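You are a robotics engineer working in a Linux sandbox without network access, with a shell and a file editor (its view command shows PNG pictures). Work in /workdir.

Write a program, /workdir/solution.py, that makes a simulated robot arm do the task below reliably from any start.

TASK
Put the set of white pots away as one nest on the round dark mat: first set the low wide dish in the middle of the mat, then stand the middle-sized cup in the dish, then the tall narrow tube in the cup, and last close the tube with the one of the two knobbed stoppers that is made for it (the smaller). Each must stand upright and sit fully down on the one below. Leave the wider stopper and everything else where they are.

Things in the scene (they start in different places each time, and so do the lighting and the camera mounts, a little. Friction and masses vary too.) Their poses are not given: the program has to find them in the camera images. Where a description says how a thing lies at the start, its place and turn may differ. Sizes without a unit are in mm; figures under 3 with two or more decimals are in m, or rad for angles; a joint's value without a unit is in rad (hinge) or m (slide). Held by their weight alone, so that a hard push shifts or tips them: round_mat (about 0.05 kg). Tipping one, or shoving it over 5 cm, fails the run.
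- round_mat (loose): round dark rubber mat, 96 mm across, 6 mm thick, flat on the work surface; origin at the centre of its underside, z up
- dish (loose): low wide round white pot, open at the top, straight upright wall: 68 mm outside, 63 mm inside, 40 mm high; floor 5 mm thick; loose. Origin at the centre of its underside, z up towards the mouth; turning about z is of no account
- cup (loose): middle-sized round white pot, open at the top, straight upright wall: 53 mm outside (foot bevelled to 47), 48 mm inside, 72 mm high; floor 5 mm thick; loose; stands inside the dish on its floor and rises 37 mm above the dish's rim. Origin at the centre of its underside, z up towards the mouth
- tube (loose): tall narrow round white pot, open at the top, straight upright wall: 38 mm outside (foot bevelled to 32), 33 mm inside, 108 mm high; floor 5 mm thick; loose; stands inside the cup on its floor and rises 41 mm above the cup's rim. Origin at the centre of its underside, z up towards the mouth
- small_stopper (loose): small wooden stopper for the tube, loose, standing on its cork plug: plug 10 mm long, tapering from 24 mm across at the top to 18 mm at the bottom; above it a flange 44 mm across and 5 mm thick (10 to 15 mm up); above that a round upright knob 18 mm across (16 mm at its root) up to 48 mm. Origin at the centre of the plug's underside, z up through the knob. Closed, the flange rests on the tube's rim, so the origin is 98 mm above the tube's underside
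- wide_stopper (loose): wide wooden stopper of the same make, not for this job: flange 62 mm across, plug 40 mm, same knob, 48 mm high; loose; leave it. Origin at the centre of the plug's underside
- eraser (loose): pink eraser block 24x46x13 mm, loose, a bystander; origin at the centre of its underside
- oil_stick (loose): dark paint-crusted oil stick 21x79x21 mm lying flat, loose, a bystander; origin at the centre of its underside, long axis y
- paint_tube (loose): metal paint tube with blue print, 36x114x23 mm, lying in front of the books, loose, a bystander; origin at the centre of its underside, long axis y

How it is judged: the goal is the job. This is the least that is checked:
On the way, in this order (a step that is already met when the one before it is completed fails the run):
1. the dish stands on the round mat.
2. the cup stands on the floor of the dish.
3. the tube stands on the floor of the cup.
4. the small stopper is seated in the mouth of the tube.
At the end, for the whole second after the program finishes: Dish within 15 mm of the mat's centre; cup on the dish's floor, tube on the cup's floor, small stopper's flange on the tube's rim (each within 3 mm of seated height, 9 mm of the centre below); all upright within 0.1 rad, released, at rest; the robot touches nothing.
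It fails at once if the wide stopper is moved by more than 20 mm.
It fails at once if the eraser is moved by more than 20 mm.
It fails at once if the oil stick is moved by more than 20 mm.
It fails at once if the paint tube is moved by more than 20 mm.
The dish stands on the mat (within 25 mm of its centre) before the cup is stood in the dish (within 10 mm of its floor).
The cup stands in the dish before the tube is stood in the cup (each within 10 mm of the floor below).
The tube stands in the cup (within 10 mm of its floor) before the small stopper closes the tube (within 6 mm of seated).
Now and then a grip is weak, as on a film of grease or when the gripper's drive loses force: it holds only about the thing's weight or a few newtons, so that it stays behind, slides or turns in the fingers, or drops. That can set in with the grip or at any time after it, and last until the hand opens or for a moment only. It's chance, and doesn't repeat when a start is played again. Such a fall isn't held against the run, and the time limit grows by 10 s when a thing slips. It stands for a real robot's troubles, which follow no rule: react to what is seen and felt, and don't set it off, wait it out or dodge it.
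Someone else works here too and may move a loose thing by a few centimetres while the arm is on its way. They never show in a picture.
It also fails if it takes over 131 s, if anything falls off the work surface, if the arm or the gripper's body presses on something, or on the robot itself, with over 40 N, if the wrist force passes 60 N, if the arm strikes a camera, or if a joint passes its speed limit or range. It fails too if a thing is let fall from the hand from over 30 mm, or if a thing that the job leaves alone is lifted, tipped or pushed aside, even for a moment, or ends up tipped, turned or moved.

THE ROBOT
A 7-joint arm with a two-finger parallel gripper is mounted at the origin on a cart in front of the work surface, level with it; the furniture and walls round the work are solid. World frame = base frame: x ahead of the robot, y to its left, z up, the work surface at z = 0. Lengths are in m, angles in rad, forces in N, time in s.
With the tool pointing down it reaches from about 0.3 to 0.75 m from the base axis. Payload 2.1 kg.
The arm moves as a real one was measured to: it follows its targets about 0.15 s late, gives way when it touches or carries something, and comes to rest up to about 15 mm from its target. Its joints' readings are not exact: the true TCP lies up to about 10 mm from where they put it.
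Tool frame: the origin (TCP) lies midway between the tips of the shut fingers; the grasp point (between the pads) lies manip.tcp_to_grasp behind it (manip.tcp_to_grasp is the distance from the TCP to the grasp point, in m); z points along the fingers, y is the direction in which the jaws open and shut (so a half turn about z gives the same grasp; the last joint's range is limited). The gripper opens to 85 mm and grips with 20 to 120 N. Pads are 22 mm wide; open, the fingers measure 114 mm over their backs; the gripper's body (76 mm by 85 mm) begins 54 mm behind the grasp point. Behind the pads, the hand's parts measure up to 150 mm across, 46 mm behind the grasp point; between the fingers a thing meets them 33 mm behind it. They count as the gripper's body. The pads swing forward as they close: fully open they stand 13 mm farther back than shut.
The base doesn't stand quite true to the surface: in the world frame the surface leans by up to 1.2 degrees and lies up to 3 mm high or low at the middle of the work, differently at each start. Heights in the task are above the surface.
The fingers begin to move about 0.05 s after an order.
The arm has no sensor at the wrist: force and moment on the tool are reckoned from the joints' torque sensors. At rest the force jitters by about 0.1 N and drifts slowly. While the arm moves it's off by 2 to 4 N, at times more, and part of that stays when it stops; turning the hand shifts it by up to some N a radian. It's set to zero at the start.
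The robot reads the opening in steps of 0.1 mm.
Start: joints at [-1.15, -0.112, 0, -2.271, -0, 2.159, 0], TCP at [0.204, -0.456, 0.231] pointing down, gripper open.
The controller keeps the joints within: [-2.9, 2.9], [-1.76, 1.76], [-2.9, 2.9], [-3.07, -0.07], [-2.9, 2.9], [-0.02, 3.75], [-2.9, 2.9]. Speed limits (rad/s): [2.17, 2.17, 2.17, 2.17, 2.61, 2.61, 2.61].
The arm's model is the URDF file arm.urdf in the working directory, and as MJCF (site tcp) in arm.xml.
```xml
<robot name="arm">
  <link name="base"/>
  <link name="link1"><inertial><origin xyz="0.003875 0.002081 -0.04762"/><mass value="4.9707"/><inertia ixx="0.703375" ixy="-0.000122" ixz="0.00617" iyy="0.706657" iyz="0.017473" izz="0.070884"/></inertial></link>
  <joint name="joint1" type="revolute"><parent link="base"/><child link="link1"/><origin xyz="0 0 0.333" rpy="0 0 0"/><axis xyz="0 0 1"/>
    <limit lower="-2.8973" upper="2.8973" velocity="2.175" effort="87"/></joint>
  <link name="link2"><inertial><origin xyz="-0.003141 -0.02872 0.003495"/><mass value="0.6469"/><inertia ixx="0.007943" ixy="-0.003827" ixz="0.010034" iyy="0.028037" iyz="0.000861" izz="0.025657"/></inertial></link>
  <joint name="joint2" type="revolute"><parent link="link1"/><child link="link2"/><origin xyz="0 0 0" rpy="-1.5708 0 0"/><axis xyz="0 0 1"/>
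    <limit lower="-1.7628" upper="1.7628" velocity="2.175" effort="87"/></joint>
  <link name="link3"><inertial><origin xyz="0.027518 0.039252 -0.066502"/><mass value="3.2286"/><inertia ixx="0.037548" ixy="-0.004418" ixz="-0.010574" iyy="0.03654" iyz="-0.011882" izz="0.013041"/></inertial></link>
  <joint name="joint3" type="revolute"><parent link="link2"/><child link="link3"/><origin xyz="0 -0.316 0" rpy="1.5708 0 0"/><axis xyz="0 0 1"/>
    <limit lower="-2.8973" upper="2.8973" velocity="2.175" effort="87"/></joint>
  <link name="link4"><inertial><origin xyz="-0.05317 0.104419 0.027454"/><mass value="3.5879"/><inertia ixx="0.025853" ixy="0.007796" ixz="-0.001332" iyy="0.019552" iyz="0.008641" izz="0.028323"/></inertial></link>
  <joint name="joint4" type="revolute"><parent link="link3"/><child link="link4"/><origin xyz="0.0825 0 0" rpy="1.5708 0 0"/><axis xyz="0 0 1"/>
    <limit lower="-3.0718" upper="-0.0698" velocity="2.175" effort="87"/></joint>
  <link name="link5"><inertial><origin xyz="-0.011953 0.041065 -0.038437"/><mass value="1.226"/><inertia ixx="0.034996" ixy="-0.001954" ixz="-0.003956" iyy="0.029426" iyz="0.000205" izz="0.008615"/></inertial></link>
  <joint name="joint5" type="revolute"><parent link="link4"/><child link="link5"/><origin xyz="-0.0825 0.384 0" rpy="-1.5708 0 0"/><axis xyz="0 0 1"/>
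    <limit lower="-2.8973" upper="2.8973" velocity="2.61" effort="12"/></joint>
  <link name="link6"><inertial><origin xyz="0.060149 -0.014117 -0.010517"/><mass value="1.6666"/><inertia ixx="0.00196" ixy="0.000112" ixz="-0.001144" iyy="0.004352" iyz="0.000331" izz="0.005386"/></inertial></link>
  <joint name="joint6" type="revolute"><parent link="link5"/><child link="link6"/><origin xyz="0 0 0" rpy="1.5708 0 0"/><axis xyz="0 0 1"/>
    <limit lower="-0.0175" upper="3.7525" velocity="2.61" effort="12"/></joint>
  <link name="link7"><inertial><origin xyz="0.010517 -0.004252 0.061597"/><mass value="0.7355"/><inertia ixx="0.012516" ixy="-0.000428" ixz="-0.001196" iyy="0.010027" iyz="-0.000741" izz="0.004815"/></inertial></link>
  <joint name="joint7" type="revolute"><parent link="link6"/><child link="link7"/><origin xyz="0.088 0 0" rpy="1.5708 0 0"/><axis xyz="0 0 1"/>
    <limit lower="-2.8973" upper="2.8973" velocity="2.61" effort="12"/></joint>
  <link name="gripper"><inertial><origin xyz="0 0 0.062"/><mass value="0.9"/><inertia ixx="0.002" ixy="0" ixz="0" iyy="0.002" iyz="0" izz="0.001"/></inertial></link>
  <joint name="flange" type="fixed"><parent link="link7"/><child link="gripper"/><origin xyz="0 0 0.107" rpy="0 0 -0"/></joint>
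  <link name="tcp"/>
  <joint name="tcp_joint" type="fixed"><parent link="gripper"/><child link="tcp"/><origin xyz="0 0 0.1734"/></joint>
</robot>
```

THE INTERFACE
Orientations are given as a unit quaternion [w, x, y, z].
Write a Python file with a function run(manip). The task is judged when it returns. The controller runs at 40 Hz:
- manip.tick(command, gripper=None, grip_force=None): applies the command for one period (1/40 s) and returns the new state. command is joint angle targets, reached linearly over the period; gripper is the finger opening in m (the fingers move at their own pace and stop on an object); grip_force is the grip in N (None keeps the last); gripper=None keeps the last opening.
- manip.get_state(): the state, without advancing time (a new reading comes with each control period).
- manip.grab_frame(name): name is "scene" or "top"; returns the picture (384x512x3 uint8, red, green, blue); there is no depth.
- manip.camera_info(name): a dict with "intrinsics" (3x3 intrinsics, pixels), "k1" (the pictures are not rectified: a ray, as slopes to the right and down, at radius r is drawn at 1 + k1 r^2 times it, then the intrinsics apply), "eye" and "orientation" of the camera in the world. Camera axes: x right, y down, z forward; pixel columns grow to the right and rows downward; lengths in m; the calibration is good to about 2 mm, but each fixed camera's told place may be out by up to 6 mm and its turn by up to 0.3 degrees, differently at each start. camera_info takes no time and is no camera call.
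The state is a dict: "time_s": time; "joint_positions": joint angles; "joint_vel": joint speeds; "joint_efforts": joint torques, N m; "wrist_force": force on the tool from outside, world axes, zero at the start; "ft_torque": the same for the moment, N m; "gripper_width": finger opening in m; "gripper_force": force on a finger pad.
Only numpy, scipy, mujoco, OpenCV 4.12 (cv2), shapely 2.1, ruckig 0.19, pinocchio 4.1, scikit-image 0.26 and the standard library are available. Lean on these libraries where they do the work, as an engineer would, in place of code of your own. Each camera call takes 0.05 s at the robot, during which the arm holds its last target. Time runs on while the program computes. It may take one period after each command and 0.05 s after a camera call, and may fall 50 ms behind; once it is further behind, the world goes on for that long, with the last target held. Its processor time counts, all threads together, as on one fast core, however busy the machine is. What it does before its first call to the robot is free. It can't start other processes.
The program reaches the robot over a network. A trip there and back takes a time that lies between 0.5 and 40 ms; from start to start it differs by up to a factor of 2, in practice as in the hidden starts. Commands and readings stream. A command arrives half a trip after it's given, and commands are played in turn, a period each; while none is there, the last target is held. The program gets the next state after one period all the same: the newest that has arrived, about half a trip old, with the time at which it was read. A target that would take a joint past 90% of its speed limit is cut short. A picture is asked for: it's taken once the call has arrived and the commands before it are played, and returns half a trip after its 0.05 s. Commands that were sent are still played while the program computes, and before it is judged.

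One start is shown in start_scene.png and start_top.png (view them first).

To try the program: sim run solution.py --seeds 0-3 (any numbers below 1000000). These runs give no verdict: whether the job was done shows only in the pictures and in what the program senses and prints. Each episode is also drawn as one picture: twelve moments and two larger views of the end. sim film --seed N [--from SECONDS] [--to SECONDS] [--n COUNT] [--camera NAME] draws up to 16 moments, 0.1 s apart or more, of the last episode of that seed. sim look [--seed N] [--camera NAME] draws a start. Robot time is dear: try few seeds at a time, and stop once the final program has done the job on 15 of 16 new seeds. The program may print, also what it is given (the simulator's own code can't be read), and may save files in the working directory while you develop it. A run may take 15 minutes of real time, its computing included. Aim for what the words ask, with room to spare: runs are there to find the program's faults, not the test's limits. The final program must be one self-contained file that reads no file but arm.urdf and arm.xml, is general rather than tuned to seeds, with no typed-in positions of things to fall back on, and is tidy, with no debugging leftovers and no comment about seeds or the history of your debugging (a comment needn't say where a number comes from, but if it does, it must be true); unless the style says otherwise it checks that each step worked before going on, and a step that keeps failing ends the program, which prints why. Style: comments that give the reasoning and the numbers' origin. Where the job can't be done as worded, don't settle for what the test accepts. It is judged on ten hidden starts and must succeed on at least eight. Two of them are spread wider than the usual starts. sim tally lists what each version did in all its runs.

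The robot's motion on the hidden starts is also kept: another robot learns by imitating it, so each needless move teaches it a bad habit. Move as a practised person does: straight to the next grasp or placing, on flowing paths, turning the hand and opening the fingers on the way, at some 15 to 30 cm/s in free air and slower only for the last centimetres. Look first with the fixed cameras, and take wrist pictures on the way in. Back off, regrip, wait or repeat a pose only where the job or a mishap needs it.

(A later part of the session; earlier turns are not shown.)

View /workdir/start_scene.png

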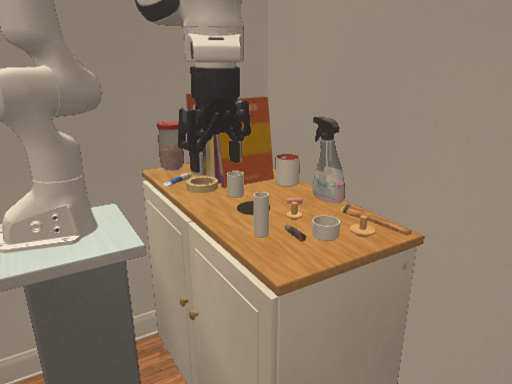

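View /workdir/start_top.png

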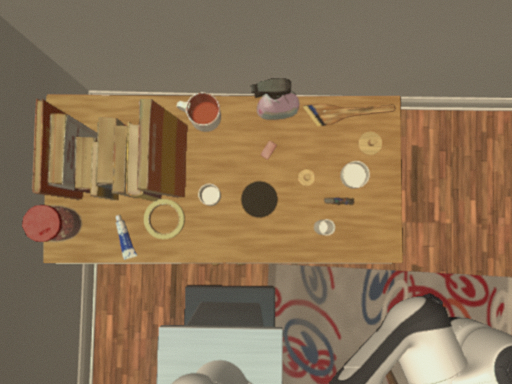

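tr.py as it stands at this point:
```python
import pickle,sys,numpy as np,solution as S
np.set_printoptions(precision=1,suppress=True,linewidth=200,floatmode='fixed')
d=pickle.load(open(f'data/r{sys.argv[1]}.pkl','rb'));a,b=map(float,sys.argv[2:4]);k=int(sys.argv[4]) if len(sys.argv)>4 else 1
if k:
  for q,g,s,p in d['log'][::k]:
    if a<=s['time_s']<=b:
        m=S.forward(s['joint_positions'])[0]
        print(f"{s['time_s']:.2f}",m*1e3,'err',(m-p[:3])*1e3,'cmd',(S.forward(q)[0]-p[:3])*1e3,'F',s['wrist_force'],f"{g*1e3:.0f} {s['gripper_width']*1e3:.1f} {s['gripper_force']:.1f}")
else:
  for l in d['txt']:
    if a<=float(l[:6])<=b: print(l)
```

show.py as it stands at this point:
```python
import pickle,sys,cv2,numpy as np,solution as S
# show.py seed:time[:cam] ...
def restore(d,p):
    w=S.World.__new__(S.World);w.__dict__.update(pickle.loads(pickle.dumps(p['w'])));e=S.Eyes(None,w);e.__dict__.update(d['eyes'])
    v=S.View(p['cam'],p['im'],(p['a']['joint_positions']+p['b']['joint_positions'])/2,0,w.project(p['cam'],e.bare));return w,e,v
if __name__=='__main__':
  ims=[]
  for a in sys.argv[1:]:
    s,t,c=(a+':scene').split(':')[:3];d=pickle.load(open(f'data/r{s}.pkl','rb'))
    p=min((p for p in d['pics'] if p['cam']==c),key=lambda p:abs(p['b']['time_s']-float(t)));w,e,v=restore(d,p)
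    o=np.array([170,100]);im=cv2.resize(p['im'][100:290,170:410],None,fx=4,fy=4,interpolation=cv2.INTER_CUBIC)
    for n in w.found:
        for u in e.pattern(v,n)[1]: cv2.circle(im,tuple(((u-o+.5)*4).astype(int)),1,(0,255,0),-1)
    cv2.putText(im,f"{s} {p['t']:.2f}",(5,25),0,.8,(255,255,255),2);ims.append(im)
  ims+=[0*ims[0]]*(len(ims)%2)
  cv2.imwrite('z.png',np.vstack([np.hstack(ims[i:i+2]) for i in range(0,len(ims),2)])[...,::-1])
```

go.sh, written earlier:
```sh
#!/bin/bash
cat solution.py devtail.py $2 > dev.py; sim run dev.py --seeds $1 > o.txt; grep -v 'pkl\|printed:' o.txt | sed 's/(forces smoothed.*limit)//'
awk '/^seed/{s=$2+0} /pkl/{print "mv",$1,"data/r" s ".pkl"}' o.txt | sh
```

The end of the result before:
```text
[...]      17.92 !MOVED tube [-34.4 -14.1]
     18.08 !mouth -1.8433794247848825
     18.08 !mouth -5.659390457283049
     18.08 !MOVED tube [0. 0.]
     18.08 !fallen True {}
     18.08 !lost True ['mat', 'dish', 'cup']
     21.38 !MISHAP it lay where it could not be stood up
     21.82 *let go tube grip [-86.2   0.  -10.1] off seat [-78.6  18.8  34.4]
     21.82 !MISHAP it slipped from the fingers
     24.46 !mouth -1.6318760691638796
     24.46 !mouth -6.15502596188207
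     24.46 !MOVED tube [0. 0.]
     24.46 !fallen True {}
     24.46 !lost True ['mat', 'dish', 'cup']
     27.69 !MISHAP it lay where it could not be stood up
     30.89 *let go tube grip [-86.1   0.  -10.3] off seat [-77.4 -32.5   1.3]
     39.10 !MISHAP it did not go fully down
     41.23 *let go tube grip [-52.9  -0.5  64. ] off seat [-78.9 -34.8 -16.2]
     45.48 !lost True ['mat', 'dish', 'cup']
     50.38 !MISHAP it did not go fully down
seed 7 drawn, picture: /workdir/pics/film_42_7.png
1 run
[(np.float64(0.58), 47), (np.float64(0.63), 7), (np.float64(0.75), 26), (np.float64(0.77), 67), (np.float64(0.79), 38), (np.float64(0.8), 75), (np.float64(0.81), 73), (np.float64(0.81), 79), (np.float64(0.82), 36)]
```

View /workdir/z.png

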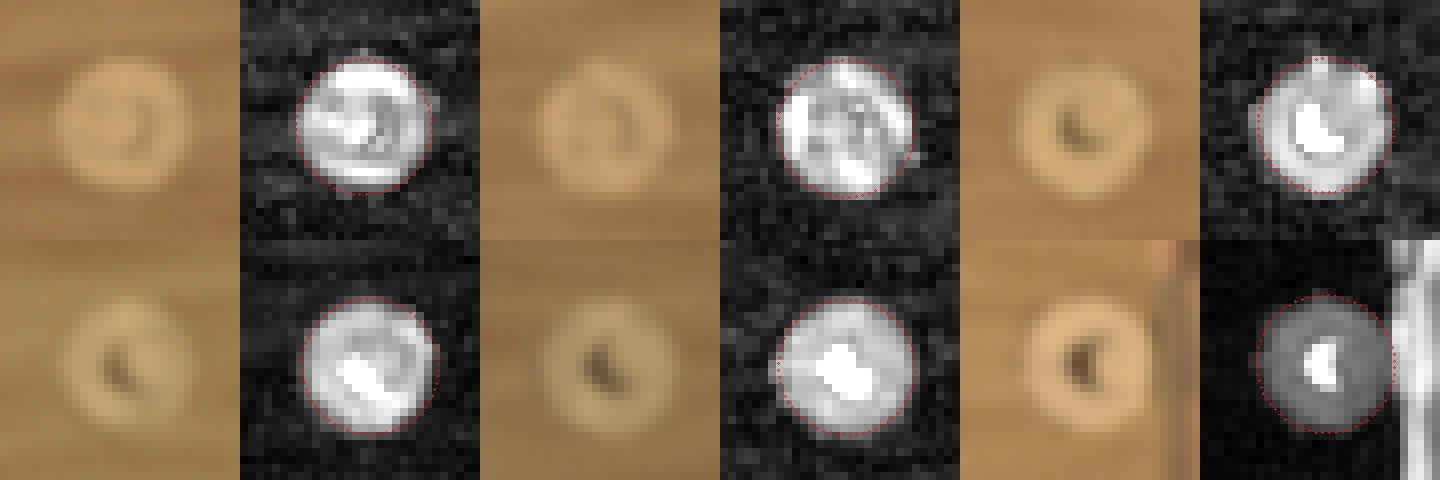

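```bash
cd /workdir; cp data/r7.pkl data/rf7.pkl; python tr.py 7 17.9 52 0 | grep -v 'stopper\|HAND\| mat \| dish '; python tr.py 7 21.2 21.9 2; python tr.py 7 34.2 39.2 5; python show.py 7:20.3 7:24.2:top 7:38.3 7:45.4; sim film --seed 7 --from 33 --to 50 --n 16
```

View /workdir/z.png

```text
 17.92     rejected
 17.92 !MOVED tube [-34.4 -14.1]
 17.92     top tube 170 seen 0.69 0.02 [ 6.1 14.1] [ 539.6 -317. ]
 18.08 !mouth -1.8433794247848825
 18.08 !mouth -5.659390457283049
 18.08 !MOVED tube [0. 0.]
 18.08     top tube 7 seen 0.97 0.03 [-0.7  0. ] [ 545.  -314.9]
 18.08 !fallen True {}
 18.08 !lost True ['mat', 'dish', 'cup']
 18.08 travel [ 0.548 -0.407  0.06   0.006  0.005 -1.509]
 20.07     scene cup 7 glimpsed 0.25 0.0 [-5.   5.9] [ 624.  -333.8]
 20.07     scene tube 28 seen 0.8 0.0 [-0.4  0.5] [ 544.4 -314.9]
 20.07 descend [ -0.    0.7 -53.7   0.6   0.6   1. ]
 21.02 touched False
 21.18     rejected
 21.18     scene cup 7 hidden 0.22 0.06 [7.7 6.8] [ 624.1 -333.7]
 21.38 take tube [-86.2   0.  -10.1] 0.035392 51.16481164237484
 21.38 !MISHAP it lay where it could not be stood up
 21.38 travel [ 0.462 -0.393  0.029 -0.006  0.009 -2.886]
 21.82 *let go tube grip [-86.2   0.  -10.1] off seat [-78.6  18.8  34.4]
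 21.82 !MISHAP it slipped from the fingers
 22.05 travel [ 2.04e-01 -4.06e-01  2.31e-01 -0.00e+00  1.00e-03 -1.15e+00]
 24.25     rejected
 24.25     scene cup 7 hidden 0.3 0.0 [ 1.6 -0.1] [ 624.1 -333.7]
 24.30     top tube 170 seen 0.72 0.05 [1.3 2.2] [ 541.4 -317.8]
 24.46 !mouth -1.6318760691638796
 24.46 !mouth -6.15502596188207
 24.46 !MOVED tube [0. 0.]
 24.46     top tube 7 seen 0.92 0.08 [-0.6  0.1] [ 547.1 -315.7]
 24.46 !fallen True {}
 24.46 !lost True ['mat', 'dish', 'cup']
 24.46 travel [ 0.548 -0.408  0.06   0.007  0.006 -1.528]
 26.39     rejected
 26.39     scene cup 7 hidden 0.28 0.0 [ 1.2 -0.2] [ 624.1 -333.7]
 26.39     scene tube 28 seen 0.8 0.0 [-0.3  0.4] [ 546.7 -315.7]
 26.39 descend [  0.3   0.7 -53.6   0.3   0.3   0.9]
 27.34 touched False
 27.49     rejected
 27.49     scene cup 7 hidden 0.2 0.08 [8.  6.7] [ 624.2 -333.7]
 27.69 take tube [-86.1   0.  -10.3] 0.035392 51.199498276691884
 27.69 !MISHAP it lay where it could not be stood up
 27.69 travel [ 0.462 -0.393  0.029 -0.006  0.01  -2.886]
 29.67 descend [  0.3   0.3 -22.    0.   -0.    0.3]
 30.89 touched False
 30.89 *let go tube grip [-86.1   0.  -10.3] off seat [-77.4 -32.5   1.3]
 31.04     rejected
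 31.04     scene cup 7 hidden 0.31 0.0 [ 1.7 -0.1] [ 624.2 -333.6]
 31.09 travel [ 0.466 -0.392  0.067 -0.011  0.953 -2.894]
 33.63     rejected
 33.63     scene cup 7 hidden 0.31 0.0 [ 1.6 -0.1] [ 624.2 -333.6]
 33.63     scene tube 28 seen 0.88 0.03 [-0.3  0.7] [ 545.3 -367.4]
 33.63 descend [ -1.1  -0.5 -58.1   1.2   1.    1.9]
 34.63 touched False
 34.78     rejected
 34.78     scene cup 7 hidden 0.28 0.0 [ 1.7 -0.1] [ 624.3 -333.7]
 34.98 take tube [-52.8   0.   61.1] 0.035616 53.348832847808595
 34.98 travel [ 0.622 -0.349  0.187  0.016 -0.626 -1.432]
 38.62     rejected
 38.62     scene cup 7 hidden 0.28 0.0 [ 1.7 -0.2] [ 624.2 -333.7]
 38.62     scene tube 13 glimpsed 0.28 0.0 [-1.3  1.4] [ 545.9 -366.8]
 38.62 descend [  0.5   2.8 -86.9   0.7  -0.5   0.5]
 39.10 touched True
 39.10 !MISHAP it did not go fully down
 39.10 travel [ 0.542 -0.379  0.126  0.015 -0.623 -1.655]
 40.05 descend [  0.1  -0.1 -44.1  -0.3  -0.1 -11.4]
 41.23 touched True
 41.23 *let go tube grip [-52.9  -0.5  64. ] off seat [-78.9 -34.8 -16.2]
 41.38     scene cup 7 hidden 0.22 0.0 [ 1.6 -0.1] [ 624.1 -333.9]
 41.42 travel [ 0.542 -0.379  0.231  0.     0.    -1.5  ]
 43.25 travel [ 2.04e-01 -3.79e-01  2.31e-01 -0.00e+00  1.00e-03 -1.15e+00]
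 45.42     rejected
 45.42     scene cup 7 hidden 0.27 0.0 [ 1.4 -0.1] [ 624.1 -333.9]
 45.48     top tube 170 seen 1.0 0.0 [0.2 2.1] [ 540.6 -369.5]
 45.48     scene tube 7 seen 0.67 0.0 [-0.4 -0.1] [ 540.3 -369.2]
 45.48 !lost True ['mat', 'dish', 'cup']
 45.48 travel [ 0.537 -0.377  0.129  0.011 -0.011 -0.468]
 47.42     scene cup 7 hidden 0.22 0.0 [ 1.6 -0.1] [ 623.9 -334. ]
 47.42     scene tube 28 seen 0.69 0.0 [-0.2 -0.1] [ 540.3 -369.2]
 47.42 descend [  1.    0.7 -56.6  -0.1   0.1   0.7]
 48.39 touched False
 48.54     scene cup 7 hidden 0.2 0.0 [ 1.6 -0.1] [ 623.9 -334. ]
 48.72 take tube [ 0.2  0.  74.3] 0.037856 50.09954296052456
 48.72 travel [ 0.62  -0.343  0.18   0.011 -0.012 -0.508]
 49.83     scene cup 7 hidden 0.25 0.06 [7.5 7.1] [ 624. -334.]
 49.83     rejected
 49.83     scene tube 13 hidden 0.28 0.0 [-12.8  -7.9] [ 540.3 -369.2]
 49.83 descend [  1.6   1.1 -89.   -0.   -0.    1.1]
 50.38 touched True
 50.38 !MISHAP it did not go fully down
21.23 [ 546.7 -405.9    7.4] err [-1.2  0.6  0.7] cmd [ 7.6 -4.0 -1.6] F [-0.3 -1.6  2.0] 0 48.7 0.0
21.27 [ 546.7 -405.9    7.0] err [-1.2  0.6  0.3] cmd [ 7.6 -4.0 -1.6] F [-0.7 -1.5  1.7] 0 41.1 0.0
21.32 [ 547.1 -406.2    7.2] err [-0.8  0.3  0.5] cmd [ 7.6 -4.0 -1.6] F [-1.2  0.2  2.0] 0 35.4 51.2
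21.38 [ 548.0 -406.8    8.0] err [ 0.1 -0.3  1.3] cmd [ 7.6 -4.0 -1.6] F [ 0.2 -1.1 -0.4] 0 35.4 51.2
21.43 [ 547.8 -406.7    7.6] err [-0.1 -0.2  0.9] cmd [ 5.7 -2.6  1.3] F [ 0.1 -0.9 -0.2] 0 35.4 51.2
21.48 [ 547.7 -406.6    7.2] err [-0.2 -0.1 -0.1] cmd [0.3 1.7 8.4] F [-0.6  0.1  1.0] 0 35.4 51.3
21.52 [ 547.9 -406.7    7.3] err [ 0.0 -0.2 -1.7] cmd [-4.1  5.1 14.2] F [-0.1 -0.7 -0.3] 0 35.4 51.1
21.57 [ 548.1 -406.8    7.6] err [ 0.2 -0.3 -4.9] cmd [-6.1  6.6 18.4] F [-0.3 -0.0 -1.2] 0 35.6 40.2
21.62 [ 548.1 -406.8    9.0] err [ 0.2 -0.3 -9.0] cmd [-7.8  7.5 22.1] F [ 0.4 -0.3 -2.9] 0 36.2 12.1
21.68 [ 547.9 -406.7   12.6] err [  0.1  -0.2 -12.7] cmd [-9.1  8.0 24.8] F [ 0.1  0.4 -3.7] 0 36.2 9.8
21.73 [ 548.0 -406.7   19.0] err [  0.4  -0.3 -15.3] cmd [-10.1   8.2  26.3] F [ 0.7 -1.7 -3.1] 0 36.2 8.2
21.77 [ 548.1 -406.8   28.0] err [  1.0  -0.4 -16.5] cmd [-10.9   8.1  26.5] F [ 0.3 -0.7 -2.4] 0 36.1 0.0
21.82 [ 548.4 -406.9   39.5] err [  1.8  -0.6 -16.3] cmd [-11.6   7.8  25.4] F [ 1.4 -0.3 -1.1] 0 28.2 0.0
21.88 [ 548.3 -406.8   52.3] err [  2.6  -0.6 -14.9] cmd [-9.4  6.1 17.9] F [ 1.1 -0.7 -1.6] 68 20.3 0.0
34.31 [ 465.1 -393.0   21.6] err [ 0.0 -0.4  3.7] cmd [ 4.4 -8.7 -4.3] F [-1.4 -3.3 -1.4] 68 68.0 0.0
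34.43 [ 465.1 -393.0   12.0] err [ 0.0 -0.4  1.1] cmd [ 3.2 -7.1  1.0] F [-1.0 -2.1 -0.6] 68 68.0 0.0
34.56 [ 464.9 -392.9    9.0] err [-0.1 -0.3 -0.2] cmd [ 2.8 -6.3  1.2] F [-1.6 -2.8 -0.3] 68 68.0 0.0
34.81 [ 465.0 -393.0    9.1] err [ 0.0 -0.4 -0.2] cmd [ 2.9 -6.3  0.5] F [-2.0 -3.2  0.0] 0 52.4 0.0
34.93 [ 465.2 -393.2    9.3] err [ 0.1 -0.6  0.0] cmd [ 2.9 -6.3  0.5] F [-2.6 -3.3 -0.3] 0 35.6 53.4
35.06 [ 465.2 -393.4    9.3] err [ 0.2 -0.8 -0.0] cmd [ 1.2 -4.1  5.1] F [-2.2 -3.6 -0.7] 0 35.6 53.4
35.18 [ 465.3 -393.5    9.5] err [ 0.1 -0.9 -3.7] cmd [-4.3  1.9 15.3] F [-2.2 -3.6 -2.3] 0 35.6 53.3
35.31 [ 465.7 -394.0   14.3] err [ -0.1  -1.5 -11.5] cmd [-6.5  4.4 22.4] F [-2.7 -4.1 -3.6] 0 35.6 53.2
35.43 [ 466.3 -393.9   31.6] err [ -0.6  -1.8 -16.8] cmd [-7.4  6.0 26.9] F [-2.4 -3.7 -4.8] 0 35.6 53.1
35.56 [ 469.0 -393.6   61.1] err [  0.1  -2.0 -17.6] cmd [-7.1  5.8 26.3] F [-1.2 -3.2 -2.4] 0 35.6 53.2
35.68 [ 472.3 -392.1   96.0] err [  0.4  -1.3 -16.3] cmd [-4.0  7.7 23.9] F [-2.6 -3.0 -2.5] 0 35.6 53.2
35.81 [ 474.9 -390.7  128.8] err [ -0.9  -1.1 -15.4] cmd [-0.9  5.5 17.0] F [-1.4 -3.0 -2.3] 0 35.6 53.2
35.93 [ 479.2 -388.3  157.1] err [ -1.4  -0.0 -12.4] cmd [1.4 2.8 8.9] F [-3.2 -2.4 -3.1] 0 35.6 53.2
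36.06 [ 485.4 -387.2  177.6] err [-1.1 -0.5 -7.7] cmd [3.2 0.4 1.0] F [-2.4 -2.6 -1.5] 0 35.6 53.2
36.18 [ 491.8 -385.1  188.8] err [-1.5 -0.3 -2.7] cmd [ 5.4 -2.9 -5.7] F [-1.7 -3.0 -1.2] 0 35.6 53.2
36.31 [ 498.7 -382.2  192.5] err [-2.2  0.5  0.4] cmd [ 4.9 -4.1 -4.4] F [-2.9 -3.5 -0.7] 0 35.6 53.2
36.43 [ 506.6 -379.8  191.6] err [-2.6  0.6 -0.5] cmd [ 4.5 -5.3 -3.8] F [-2.0 -2.9 -0.3] 0 35.6 53.2
36.56 [ 515.4 -377.4  190.8] err [-2.8  0.4 -1.4] cmd [ 4.1 -6.4 -2.7] F [-2.6 -4.0 -2.5] 0 35.6 53.2
36.68 [ 524.7 -374.8  190.9] err [-2.9  0.5 -1.3] cmd [ 3.6 -7.3 -1.5] F [-0.6 -2.7 -0.6] 0 35.6 53.2
36.81 [ 534.0 -371.8  191.2] err [-3.3  0.8 -1.0] cmd [ 3.1 -7.9 -0.3] F [-2.7 -2.5 -1.4] 0 35.6 53.2
36.93 [ 543.2 -368.7  191.1] err [-3.8  1.1 -1.0] cmd [ 2.6 -8.1  1.0] F [-0.5 -2.4 -0.7] 0 35.6 53.1
37.06 [ 552.3 -365.7  190.8] err [-4.4  1.5 -1.3] cmd [  8.2 -10.9   1.6] F [ 0.7 -4.0 -1.2] 0 35.6 53.1
37.18 [ 560.7 -362.6  190.9] err [-5.5  1.9 -1.2] cmd [ 8.1 -9.9  2.5] F [-0.3 -2.4 -1.7] 0 35.6 53.1
37.31 [ 570.4 -360.7  191.6] err [-5.0  1.3 -0.5] cmd [ 5.7 -7.3  3.1] F [-0.3 -2.2 -0.1] 0 35.6 53.1
37.43 [ 579.4 -358.6  191.2] err [-4.5  1.1 -0.9] cmd [ 2.9 -4.6  5.6] F [-0.3 -0.7 -0.5] 0 35.6 53.2
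37.56 [ 587.9 -356.6  189.1] err [-3.8  0.8 -3.0] cmd [ 2.3 -3.2  6.8] F [-0.1 -1.3 -3.2] 0 35.6 53.1
37.68 [ 595.4 -354.9  188.3] err [-3.3  0.5 -3.8] cmd [ 2.1 -2.2  7.4] F [ 0.2 -0.9 -2.7] 0 35.6 53.2
37.81 [ 601.7 -353.4  189.4] err [-3.2  0.4 -2.7] cmd [ 2.1 -1.4  7.3] F [-0.6 -0.5 -1.5] 0 35.6 53.2
37.93 [ 606.8 -351.9  190.3] err [-3.2  0.5 -1.9] cmd [ 2.1 -0.9  7.1] F [-0.4  0.0 -2.1] 0 35.6 53.2
38.06 [ 611.3 -350.6  190.0] err [-3.0  0.5 -2.2] cmd [ 2.0 -0.6  7.1] F [-1.5  0.4 -1.1] 0 35.6 53.2
38.18 [ 615.1 -349.9  189.5] err [-2.3  0.4 -2.6] cmd [ 1.8 -0.3  7.3] F [-0.6 -0.7 -1.2] 0 35.6 53.2
38.31 [ 618.2 -349.5  189.8] err [-1.5  0.2 -2.4] cmd [ 1.5 -0.1  7.6] F [-1.2  1.4 -1.1] 0 35.6 53.2
38.43 [ 620.3 -349.2  190.4] err [-0.8  0.1 -1.7] cmd [ 1.7 -0.2  6.0] F [-2.2 -0.6 -1.6] 0 35.6 53.2
38.56 [ 621.4 -349.0  190.5] err [-0.4  0.1  0.4] cmd [ 4.5 -1.4  2.5] F [-0.9 -0.4 -2.0] 0 35.6 53.2
38.75 [ 621.0 -348.3  187.8] err [-1.1  0.3  1.0] cmd [ 5.4 -0.4  1.5] F [ 1.1  0.0 -0.6] 0 35.6 53.2
38.88 [ 620.8 -347.5  186.2] err [-1.6 -0.5  4.5] cmd [ 7.1 -1.8 -4.7] F [ 0.5 -0.3  0.5] 0 35.6 53.2
39.00 [ 621.0 -345.8  179.0] err [-1.6  0.3  8.1] cmd [ 8.3 -3.4 -8.9] F [1.3 0.4 0.7] 0 35.6 53.2
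39.12 [ 622.0 -345.9  166.4] err [-0.6  0.3 -0.9] cmd [ 5.0 -2.7  3.4] F [-2.9  0.7 19.8] 0 35.6 58.9
picture: /workdir/pics/part_2_7.png
```

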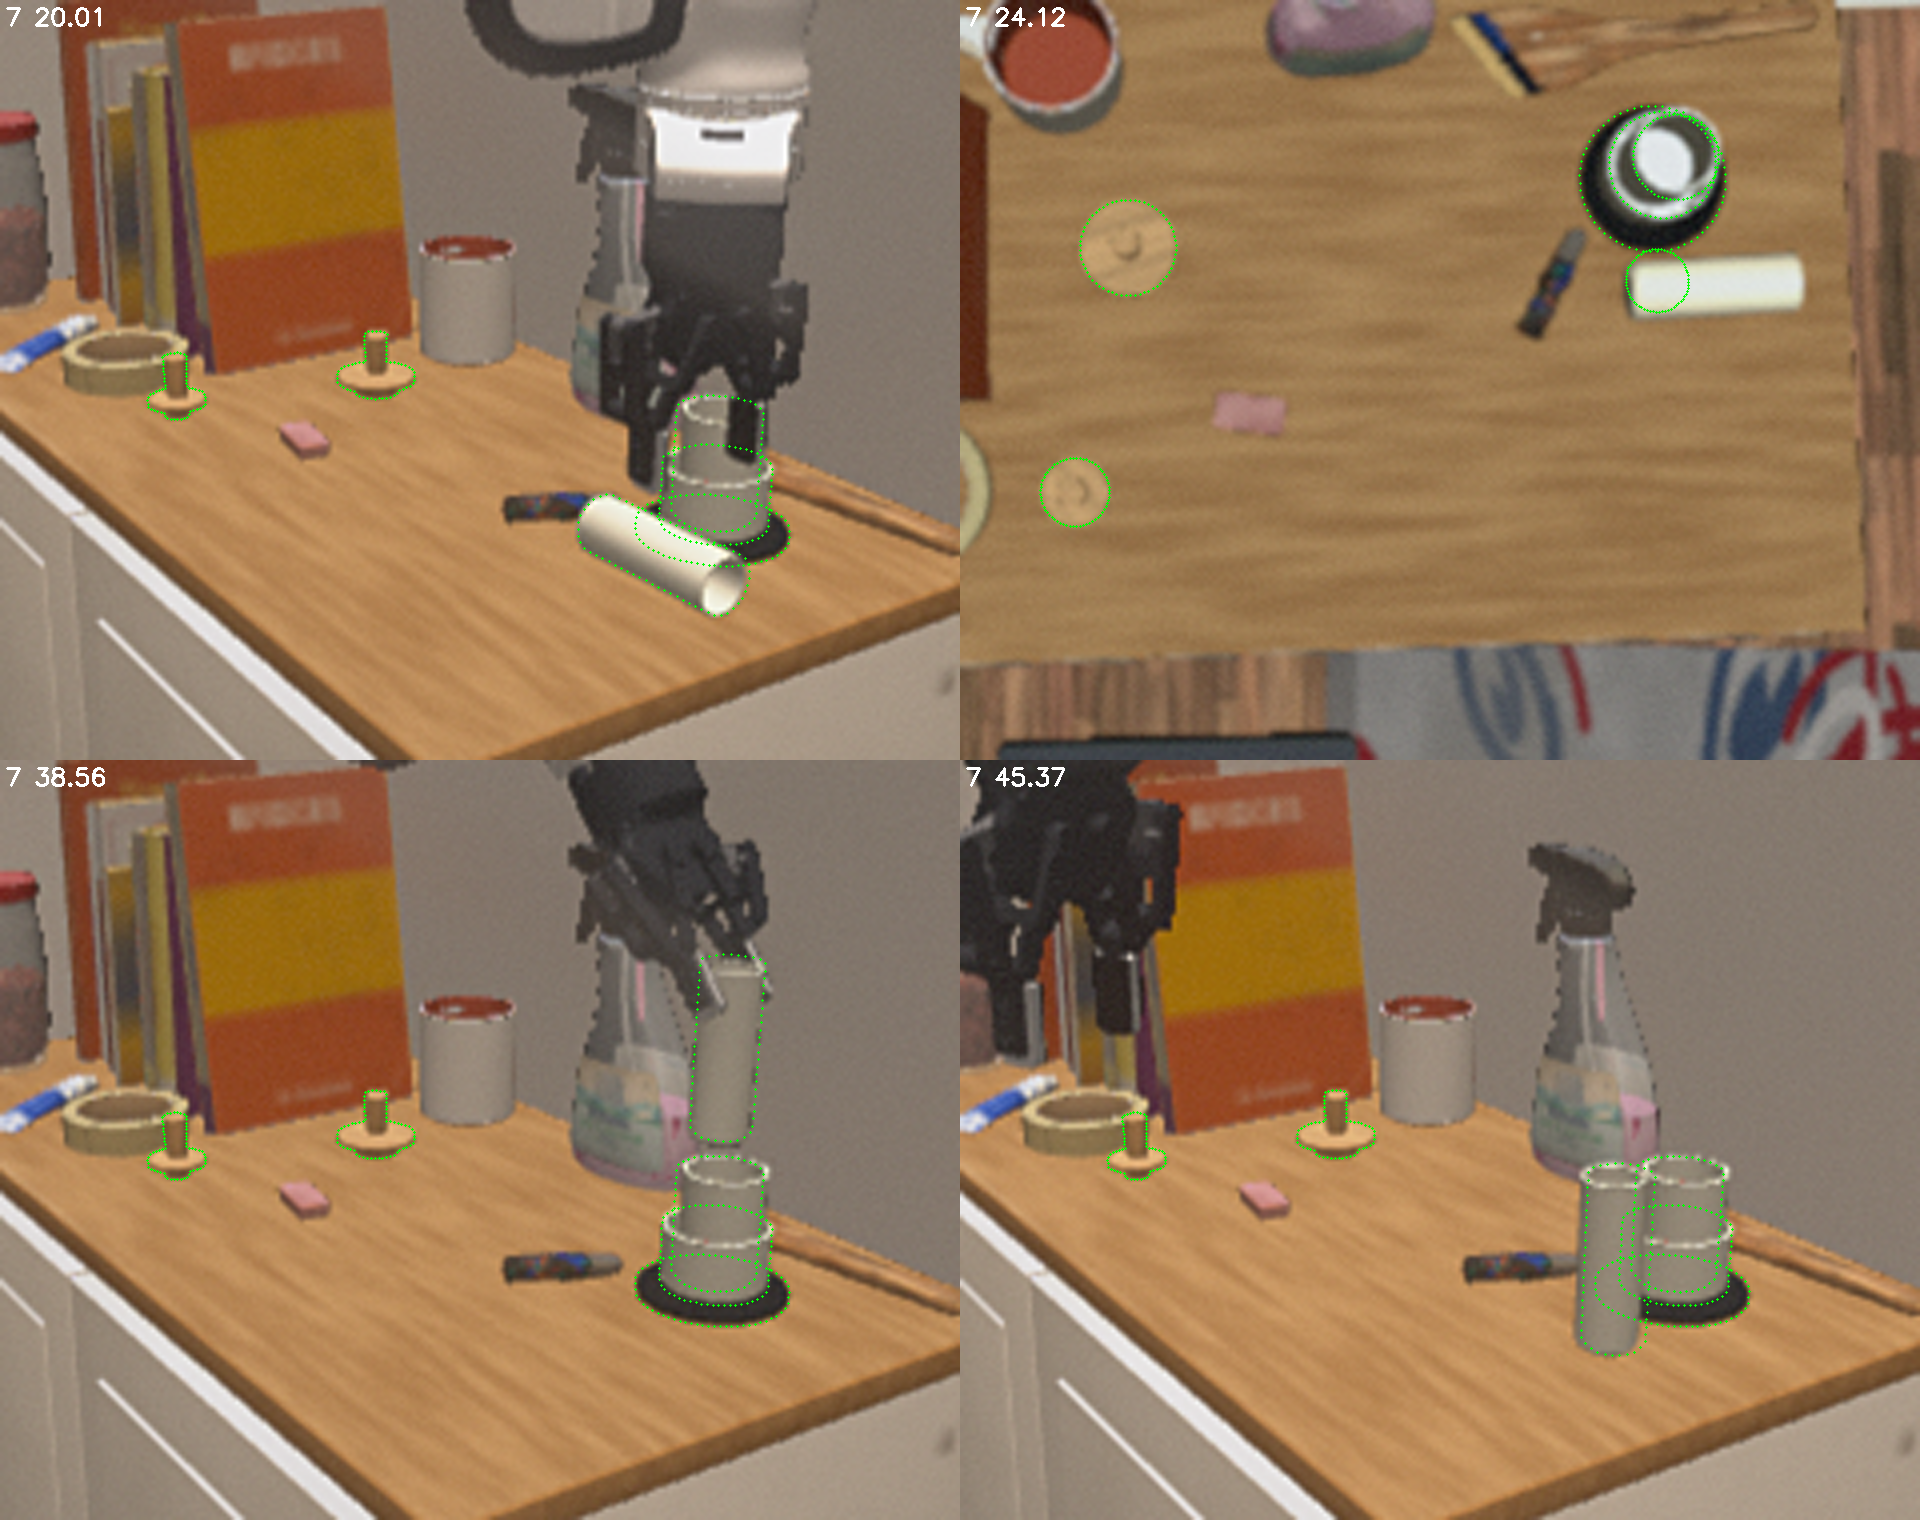

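```bash
cd /workdir && wc -l solution.py && sed -n 1,480p solution.py
```

```bash
cd /workdir && sed -n 480,930p solution.py
```

```bash
cd /workdir && sed -n 930,1400p solution.py; cat go.sh devtail.py inj_tube.py inj_cup.py
```

```text
1318 solution.py
"""Nest the dish, the cup and the tube on the mat, and close the tube with the small stopper.

The pots have 5 mm of play in each other, while the cameras and the joint readings may each be
10 mm out. So one Kalman filter (World) estimates these errors along with the things' places,
from outlines of the things and of the robot's own hand in both cameras (View, Eyes). Pictures
are taken where the arm is slow anyway. Arm plays overlapping strokes; Job strings them together.
"""
from collections import Counter, deque
from dataclasses import dataclass

import cv2
import numpy as np
import pinocchio as pin
import shapely
from scipy.optimize import minimize
from scipy.spatial.distance import cdist
from scipy.spatial.transform import Rotation

cv2.setNumThreads(1)  # all threads' processor time counts, so more of them gain nothing

DT = 1 / 40


@dataclass(frozen=True)
class Shape:
    """A thing's form, from the task's figures, and how it is handled."""
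    parts: tuple  # convex pieces, each given by circles (radius, height)
    tone: str  # the View channel in which it stands out from the wood
    seat: float = 0.0  # height of its origin above the surface in the finished nest
    girth: float = 0.0  # diameter between the pads
    bite: float = 0.0  # fingertips below its top: leaves 7 to 10 mm to what is under them
    rests: tuple = ()  # tilts at which it can lie after a fall

    @property
    def circles(self):
        return [circle for part in self.parts for circle in part]

    @property
    def ring(self):
        """The widest circle (a rim or a flange's top), which is what shows from above."""
        return max(self.circles)

    @property
    def height(self):
        return self.circles[-1][1]

    @property
    def discs(self):
        """Cross-sections (x, y, z, radius); a middle one per part fills the gap when it lies."""
        middles = [np.mean(part[-2:], 0) for part in self.parts]
        return np.array([(0, 0, z, radius) for radius, z in self.circles + middles])


KNOB = ((0.008, 0.015), (0.009, 0.048))
SHAPES = {
    "mat": Shape((((0.048, 0), (0.048, 0.006)),), "dark"),
    "dish": Shape((((0.034, 0), (0.034, 0.040)),), "pale", 0.006, 0.068, 0.030),
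    "cup": Shape((((0.0235, 0), (0.0265, 0.004), (0.0265, 0.072)),), "pale", 0.011, 0.053, 0.029,
                 (np.pi / 2,)),
    "tube": Shape((((0.016, 0), (0.019, 0.004), (0.019, 0.108)),), "pale", 0.016, 0.038, 0.033,
                  (np.pi / 2,)),
    # Fallen, it lies on the flange's edge and on either the plug or the knob.
    "stopper": Shape((((0.009, 0), (0.012, 0.010)), ((0.022, 0.010), (0.022, 0.015)), KNOB),
                     "odd", 0.114, 0.018, 0.026, (np.arctan2(10, 13), np.arctan2(33, -13))),
    "wide stopper": Shape((((0.017, 0), (0.020, 0.010)), ((0.031, 0.010), (0.031, 0.015)), KNOB),
                          "odd"),
}
NEST = ("mat", "dish", "cup", "tube", "stopper")


class Mishap(Exception):
    """A step went wrong in a way that another try may mend."""


class WeakGrip(Mishap):
    """The load is beginning to slide, over a place where it can be set down."""


class Stuck(Exception):
    """The job cannot go on."""


# ------------------------------------------------------------------------------- kinematics

MODEL = pin.buildModelFromUrdf("arm.urdf")
MODEL.armature[:] = [0.178, 0.224, 0.163, 0.0147, 0.0793, 0.0414, 0.0268]  # as in arm.xml
DATA = MODEL.createData()
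TCP, FLANGE = MODEL.getFrameId("tcp"), MODEL.getFrameId("gripper")
DOWN = np.diag([1.0, -1.0, -1.0])
FULL_OPENING = 0.085


def forward(q):
    """Position and rotation of the tool."""
    pin.framesForwardKinematics(MODEL, DATA, q)
    return DATA.oMf[TCP].translation.copy(), DATA.oMf[TCP].rotation.copy()


def jacobian(q, frame):
    return pin.computeFrameJacobian(MODEL, DATA, q, frame, pin.LOCAL_WORLD_ALIGNED)


def rotation_of(angles):
    """Rotation for one or many (roll, pitch, yaw); with no roll and pitch the tool points down."""
    return Rotation.from_euler("xyz", angles).as_matrix() @ DOWN


def pose_of(position, rotation):
    """A pose is (x, y, z, roll, pitch, yaw). Pitch slants the hand about the jaws' axis."""
    return np.r_[position, pin.rpy.matrixToRpy(rotation @ DOWN)]


def inverse(pose, q):
    """Joint angles for a pose, by Newton steps from q. Joint 3 at zero keeps the elbow up."""
    wanted = rotation_of(pose[3:])
    for _ in range(30):
        position, rotation = forward(q)
        error = np.r_[pose[:3] - position, pin.log3(wanted @ rotation.T), -q[2]]
        if np.abs(error).max() < 1e-7:
            return q
        step = np.linalg.solve(np.vstack([jacobian(q, TCP), np.eye(7)[2]]), error)
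        q = q + step / max(1.0, 2 * np.abs(step).max())
    raise Stuck("a pose is out of the arm's reach")


def joint_path(start, goal, q):
    """Joint angles at even steps along the straight way between two poses."""
    return np.array([q := inverse(pose, q) for pose in np.linspace(start, goal, 13)])


def sweep(path):
    """The turn of the busiest joint, were it as busy all the way as at its worst."""
    return np.abs(np.diff(path, axis=0)).max() * (len(path) - 1)


def tip_setback(opening):
    """How far the fingertips stand behind the TCP: an arc that gives 13 mm when fully open."""
    return np.sqrt(0.057**2 - 0.006**2) - np.sqrt(0.057**2 - (opening / 2 - 0.006) ** 2)


def hand_discs(opening):
    """The hand as cross-sections (x, y, z, radius) in the tool frame."""
    half, tip = opening / 2, tip_setback(opening)
    discs = [(0, 0, -0.052, 0.02),  # palm
             (0.04, 0.04, -0.178, 0.04)]  # the tab that sticks out of the last link
    discs += [(x, y, -0.073, 0.02) for x, y, _ in circle(0.023, 0)[::10]]  # the body's front
    discs += [(0, 0, -back, 0.043) for back in np.linspace(0.125, 0.35, 5)]  # body and wrist
    for side in (-1, 1):
        discs += [(x, side * (half + 0.007), -tip, 0.009) for x in (-0.005, 0.005)]  # finger
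        discs += [(0, side * (half + 0.012), -tip - 0.038, 0.019),  # knuckle
                  (0, side * 0.057, -0.060, 0.018)]  # linkage, 150 mm across
    return np.array(discs)


def levelled(discs, origin, rotation, side):
    """Cross-sections, at one pose or many, as level discs (x, y, z, radius) in the world: at the
    height of their highest points for side 1, and of their lowest for side -1."""
    centres = origin[..., None, :] + discs[:, :3] @ np.swapaxes(rotation, -1, -2)
    centres[..., 2] += side * discs[:, 3] * np.linalg.norm(rotation[..., None, :2, 2], axis=-1)
    return np.concatenate([centres, np.broadcast_to(discs[:, 3:], centres[..., :1].shape)], -1)


def circle(radius, height, angles=np.linspace(0, 2 * np.pi, 40, endpoint=False)):
    return np.c_[radius * np.cos(angles), radius * np.sin(angles), np.full(len(angles), height)]


# ------------------------------------------------------------------------------- estimation

class World:
    """Extended Kalman filter over the calibration errors and the things' places."""

    # Prior standard deviations: about half of the bounds that the task gives.
    PRIORS = {
        "top": [0.003] * 3 + [0.0025] * 3,  # a camera's shift and turn
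        "scene": [0.003] * 3 + [0.0025] * 3,
        "surface": [0.003, 0.011, 0.011],  # height at mid reach, slopes along x and y
        "joints": [0.0045] * 7,  # offsets of the readings
        "grip": [0.0] * 3,  # origin of the held thing in the tool frame
        **{name: [0.0] * 2 for name in SHAPES},
    }
    MID_REACH = np.array([0.525, 0.0])

    def __init__(self, manip):
        self.info = {camera: manip.camera_info(camera) for camera in ("top", "scene")}
        self.axes = {camera: Rotation.from_quat(info["orientation"], scalar_first=True).as_matrix()
                     for camera, info in self.info.items()}
        ends = np.cumsum([len(sigmas) for sigmas in self.PRIORS.values()])
        self.index = dict(zip(self.PRIORS, np.split(np.arange(ends[-1]), ends[:-1])))
        self.x = np.zeros(ends[-1])
        self.cov = np.diag(np.concatenate(list(self.PRIORS.values())) ** 2)
        self.found = []
        self.nest = ["mat"]
        self.fallen = {}  # name: (tilt, heading) of its axis
        self.held = None
        self.slant = 0.0  # the hand's pitch at which the held thing is upright
        self.best_view = {name: {} for name in SHAPES}  # per camera, since the thing last moved

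    def __getitem__(self, key):
        return self.x[self.index[key]]

    def eye(self, camera):
        return self.info[camera]["eye"] + self[camera][:3]

    def project(self, camera, points):
        info = self.info[camera]
        local = (points - self.eye(camera)) @ pin.exp3(self[camera][3:]) @ self.axes[camera]
        slopes = local[..., :2] / local[..., 2:]
        slopes = slopes * (1 + info["k1"] * (slopes**2).sum(-1, keepdims=True))
        return slopes * np.diag(info["intrinsics"])[:2] + info["intrinsics"][:2, 2]

    def unproject(self, camera, pixels, height):
        """Where the pixels' rays cross the given height above the surface."""
        info, eye, normal = self.info[camera], self.eye(camera), self.lean()[:, 2]
        slopes = cv2.undistortPoints(np.reshape(pixels, (-1, 1, 2)).astype(float),
                                     info["intrinsics"], np.array([info["k1"], 0, 0, 0]))[:, 0]
        rays = np.c_[slopes, np.ones(len(slopes))] @ (pin.exp3(self[camera][3:]) @ self.axes[camera]).T
        return eye + rays * ((self.above(eye[:2], height) - eye) @ normal / (rays @ normal))[:, None]

    def above(self, xy, height):
        surface = self["surface"]
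        return np.array([*xy, surface[0] + surface[1:] @ (xy - self.MID_REACH) + height])

    def lean(self):
        """Rotation of a thing that stands upright on the surface."""
        _, along_x, along_y = self["surface"]
        return pin.exp3(np.array([along_y, -along_x, 0.0]))

    def tool(self, q):
        return forward(q + self["joints"])

    def level(self, name):
        """Height of a resting thing's origin above the surface."""
        if name in self.nest:
            return SHAPES[name].seat
        tilt, _ = self.fallen.get(name, (0, 0))
        mat_radius, mat_top = SHAPES["mat"].ring
        return (mat_top * (self.apart(name, "mat") < mat_radius)
                + max(r * np.sin(tilt) - z * np.cos(tilt) for r, z in SHAPES[name].circles))

    def apart(self, name, other):
        return np.linalg.norm(self[name] - self[other])

    def frame(self, name, q=None):
        """Origin and rotation of a thing; the held one needs the joint readings q."""
        if name == self.held:
            position, rotation = self.tool(q)
            return (position + rotation @ self["grip"],
                    rotation @ DOWN @ pin.rpy.rpyToMatrix(0, -self.slant, 0))
        return (self.above(self[name], self.level(name)),
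                self.lean() @ pin.rpy.rpyToMatrix(0, *self.fallen.get(name, (0, 0))))

    def linearise(self, function):
        """Value and Jacobian of a function that reads this filter's state."""
        value, columns, step = np.atleast_1d(function()), [], 1e-6
        for i in range(len(self.x)):
            self.x[i] += step
            columns.append((function() - value) / step)
            self.x[i] -= step
        return value, np.array(columns).T

    def observe(self, function, measured, noise, learn=True):
        """Tell whether a measurement fits, within 3.2 deviations, and if so learn from it."""
        value, slope = self.linearise(function)
        weight = np.linalg.inv(slope @ self.cov @ slope.T + noise)
        surprise = measured - value
        fits = surprise @ weight @ surprise < 3.2**2
        if not (fits and learn):
            return fits
        gain = self.cov @ slope.T @ weight
        keep = np.eye(len(self.x)) - gain @ slope
        self.x += gain @ surprise
        self.cov = keep @ self.cov @ keep.T + gain @ noise @ gain.T
        return True

    def assign(self, key, function, sigma):
        """Set a part of the state to a function of the rest, keeping the errors they share."""
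        rows, change = self.index[key], np.eye(len(self.x))
        self.x[rows], change[rows] = self.linearise(function)
        self.cov = change @ self.cov @ change.T
        self.cov[rows, rows] += sigma**2

    def relocate(self, name, xy):
        """A thing has turned up near xy; what stands on it has gone along."""
        group = self.nest[self.nest.index(name):] if name in self.nest else [name]
        together = sum(np.eye(len(self.x))[:, self.index[member]] for member in group)
        self.x += together @ (xy - self[name])
        self.cov += 0.02**2 * together @ together.T
        for member in group:
            self.best_view[member] = {}

    def loosen_grip(self):
        """The held thing may have slid along the pads."""
        self.cov[self.index["grip"], self.index["grip"]] += np.square([0.004, 0.0, 0.015])

    def take(self, name, q):
        """The jaws centre the thing along tool y; along x and z it stays as it stood."""
        def offset():
            position, rotation = self.tool(q)
            return (self.frame(name)[0] - position) @ rotation * [1, 0, 1]
        self.assign("grip", offset, 0.002 if name in self.fallen else 0.0007)
        axis = self.frame(name)[1][:, 2] @ self.tool(q)[1]
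        self.slant = -np.arctan2(axis[0], -axis[2])
        self.held, self.best_view[name] = name, {}
        self.fallen.pop(name, None)

    def let_go(self, q, sigma):
        self.assign(self.held, lambda: self.frame(self.held, q)[0][:2], sigma)
        self.best_view[self.held] = {}
        self.held = None


# ----------------------------------------------------------------------------------- vision

def sample(image, pixels, interpolation=cv2.INTER_NEAREST):
    grid = pixels.reshape(len(pixels), -1, 2).astype(np.float32)
    values = cv2.remap(image, grid, None, interpolation, borderMode=cv2.BORDER_REPLICATE)
    return values.reshape(pixels.shape[:-1] + image.shape[2:])


def disc_kernel(radius):
    return cv2.getStructuringElement(cv2.MORPH_ELLIPSE, (2 * radius + 1,) * 2)


def outline_of(polygon, count=64):
    """Evenly spaced points round a polygon, and their outward normals."""
    border = shapely.orient_polygons(polygon).exterior
    points = shapely.get_coordinates(border.interpolate(np.arange(count) / count, normalized=True))
    normals = (np.roll(points, -1, 0) - np.roll(points, 1, 0))[:, ::-1] * [1, -1]
    return points, normals / np.linalg.norm(normals, axis=1, keepdims=True)


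@dataclass
class Match:
    shift: np.ndarray  # pixels from where the outline was expected
    noise: np.ndarray  # covariance of the shift
    support: float  # share of the outline that lies on an edge
    denial: float  # share that borders on bare wood, so would show an edge, but does not
    contrast: float  # 0 to 1; tells a white rim from a bright stopper of nearly its size

    @property
    def merit(self):
        return self.support * (0.7 + 0.3 * self.contrast) - self.denial


class View:
    """One picture, the joint readings at its moment, and outline matching in it."""

    BARE = 4.0  # wood lies within this many standard deviations of its mean colour
    EDGE = {"dark": 8.0, "pale": 5.0, "rim": 22.0, "odd": 1.0}  # least fall per pixel at an edge
    # Blur lets bright parts bleed. By how many pixels that swells an outline, and in the scene
    # camera shifts it (a pot's top is its bright rim), was measured in pictures.
    SWELL = {"dark": -0.4, "pale": 0.0, "rim": 0.2, "odd": -0.1}
    SKEW = {"dark": (0.0, 0.0), "pale": (-0.15, -0.5), "odd": (0.1, 0.3)}

    def __init__(self, camera, picture, q, unrest, bare_pixels):
        self.camera, self.q, self.unrest = camera, q, unrest
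        self.colour = cv2.GaussianBlur(picture.astype(np.float32), (5, 5), 0.7)
        # The grain varies along one line in colour space. Measured against that spread, even
        # the wooden stoppers are plainly odd, in any light.
        colours = sample(self.colour, bare_pixels).astype(float)
        typical = np.linalg.norm(colours - np.median(colours, 0), axis=1) < 25
        for _ in range(4):
            self.wood = colours[typical].mean(0)
            whiten = np.linalg.cholesky(np.linalg.inv(np.cov(colours[typical].T) + 0.05 * np.eye(3))).T
            typical = np.linalg.norm((colours - self.wood) @ whiten.T, axis=1) < 3.3
        white = cv2.transform(self.colour, np.c_[whiten, -whiten @ self.wood])
        red, green, blue = cv2.split(picture.astype(np.float32))
        pale = blue - (red + green) * float(self.wood[2] / self.wood[:2].sum())
        self.channels = {  # in each, the thing looked for is higher than its surroundings
            "odd": cv2.sqrt(cv2.transform(white * white, np.ones((1, 3)))),
            "pale": pale,
            "dark": -red,
            "rim": blue + 2 * pale,
        }

    def covered(self):
        """Mask of what is clearly not bare wood."""
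        return np.uint8(cv2.medianBlur(self.channels["odd"], 3) > 2 * self.BARE)

    def woody(self):
        """Pixels of roughly the wood's tint, lit or shaded: the surface and the stoppers."""
        red, green, blue = cv2.split(self.colour)
        return ((np.abs(green - red * float(self.wood[1] / self.wood[0])) < 0.26 * red)
                & (np.abs(blue - green * float(self.wood[2] / self.wood[1])) < 0.17 * green)
                & (red > 0.45 * self.wood[0]))

    def coloured_like(self, name):
        """Mask of the pixels that have a pot's colour, or a stopper's."""
        if SHAPES[name].tone == "pale":
            return np.uint8(self.channels["pale"] > 0.1 * self.wood[0])
        return np.uint8(self.woody() & (self.channels["odd"] > self.BARE))

    def match(self, tone, points, normals, hidden, reach):
        """Best fit of an outline within reach (columns, rows) of where it is expected."""
        low = np.floor(points.min(0)).astype(int) - reach
        size = np.ceil(points.max(0)).astype(int) + 1 + reach - low
        window = low + np.indices(size).T
        patch = sample(self.channels[tone], window)
        slope = np.dstack(np.gradient(patch)[::-1])
        # Edges vote by their direction only, so that strong clutter cannot outvote a faint thing.
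        slope *= ((1 - sample(hidden, window)) / (np.hypot(*slope.T).T + self.EDGE[tone]))[..., None]
        template = np.zeros((*(size - 2 * reach)[::-1], 2), np.float32)
        columns, rows = np.rint(points - low - reach).astype(int).T
        np.add.at(template, (rows, columns), -normals)
        votes = cv2.matchTemplate(slope, template, cv2.TM_CCORR)
        peaks = votes == cv2.dilate(votes, disc_kernel(2))
        starts = np.argwhere(peaks)[np.argsort(-votes[peaks])[:min(np.max(reach) // 3, 8)], ::-1] - reach
        return max((self.refine(tone, points, normals, hidden, start) for start in starts),
                   key=lambda match: match.merit)

    def refine(self, tone, points, normals, hidden, shift):
        """Slide an outline onto the steepest falls across it, to a fraction of a pixel."""
        steps = np.linspace(-3, 3, 25)
        middles = steps[2:-2]
        points = points + self.SWELL[tone] * normals
        for tolerance in (2.0, 1.3, 0.9):
            across = (points + shift)[:, None] + normals[:, None] * steps[:, None]
            profile = sample(self.channels[tone], across, cv2.INTER_LINEAR)
            fall = profile[:, :-4] - profile[:, 4:]  # over one pixel
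            # Of two edges close together, such as a pot's rim and its floor, take the nearer.
            peak = middles[(fall / (1 + (middles / tolerance) ** 2 / 2)).argmax(1)]
            fall = fall * (np.abs(middles - peak[:, None]) < 1.1)
            crest = np.clip(fall - 0.6 * fall.max(1, keepdims=True), 1e-9, None)
            offset = crest @ middles / crest.sum(1)
            open_to_view = sample(hidden, points + shift) == 0
            edge = open_to_view & (fall.max(1) > self.EDGE[tone])
            step = np.zeros(2)
            for _ in range(3):
                weight = edge * np.clip(1 - ((offset - normals @ step) / tolerance) ** 2, 0, 1)
                firmness = (normals.T * weight) @ normals + 0.05 * np.eye(2)
                step = np.linalg.solve(firmness + 0.5 * np.eye(2), normals.T @ (weight * offset))
            shift = shift + step
        on_edge = edge & (np.abs(offset - normals @ step) < 0.85)
        bare_in, bare_out = (sample(self.channels["odd"], points + shift + by * normals) < self.BARE
                             for by in (-1.5, 3.5))
        denied = open_to_view & ~on_edge & (bare_in | bare_out)
        # Neighbouring edge points err together, hence the floor on the noise.
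        noise = 0.6**2 * np.linalg.inv(firmness) + 0.2**2 * np.eye(2)
        contrast = np.tanh(fall.max(1) @ on_edge / max(on_edge.sum(), 1) / (4 * self.EDGE[tone]))
        if self.camera == "scene":
            shift, noise = shift - self.SKEW[tone], noise + np.diag([0, 0.25**2])
        return Match(shift, noise, on_edge.mean(), denied.mean(), contrast)


class Eyes:
    """Takes pictures and feeds what they show into the World."""

    NEAR, SLID, NUDGED, ANYWHERE = 7, 13, 28, 170  # search reaches in pixels, of about 2.6 mm each
    LOW, TALL = 0.025, 0.255  # clutter's heights: the flat bystanders', and the books' in pictures
    CONVINCING = 0.45  # a match's merit; chance matches on clutter reach about 0.4

    def __init__(self, manip, world):
        self.manip, self.world = manip, world
        # Points that mostly lie on bare wood: at first, the arm's reach straight ahead.
        self.bare = np.mgrid[0.35:0.7:0.012, -0.25:0.25:0.012, 0:1].reshape(3, -1).T
        self.low_clutter = self.tall_clutter = np.empty((0, 4))

    def grab(self, camera):
        before = self.manip.get_state()["joint_positions"]
        picture = self.manip.grab_frame(camera)
        after = self.manip.get_state()["joint_positions"]
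        # The picture's moment is known to about a quarter of this span; a pixel is some 2 mm.
        unrest = np.linalg.norm(forward(after)[0] - forward(before)[0]) / 4 / 0.002
        return View(camera, picture, (before + after) / 2, unrest,
                    self.world.project(camera, self.bare))

    def hulls(self, view, name, parts=None):
        """The thing's convex parts as they should appear in the picture."""
        origin, rotation = self.world.frame(name, view.q)
        clouds = (origin + np.vstack([circle(*c) for c in part]) @ rotation.T
                  for part in parts or SHAPES[name].parts)
        return [cv2.convexHull(self.world.project(view.camera, cloud).astype(np.float32))[:, 0]
                for cloud in clouds]

    def cover(self, view, names, margin):
        mask = np.zeros(view.colour.shape[:2], np.uint8)
        for name in names:
            for hull in self.hulls(view, name):
                cv2.fillConvexPoly(mask, np.rint(hull).astype(np.int32), 1)
        return cv2.dilate(mask, disc_kernel(margin))
```

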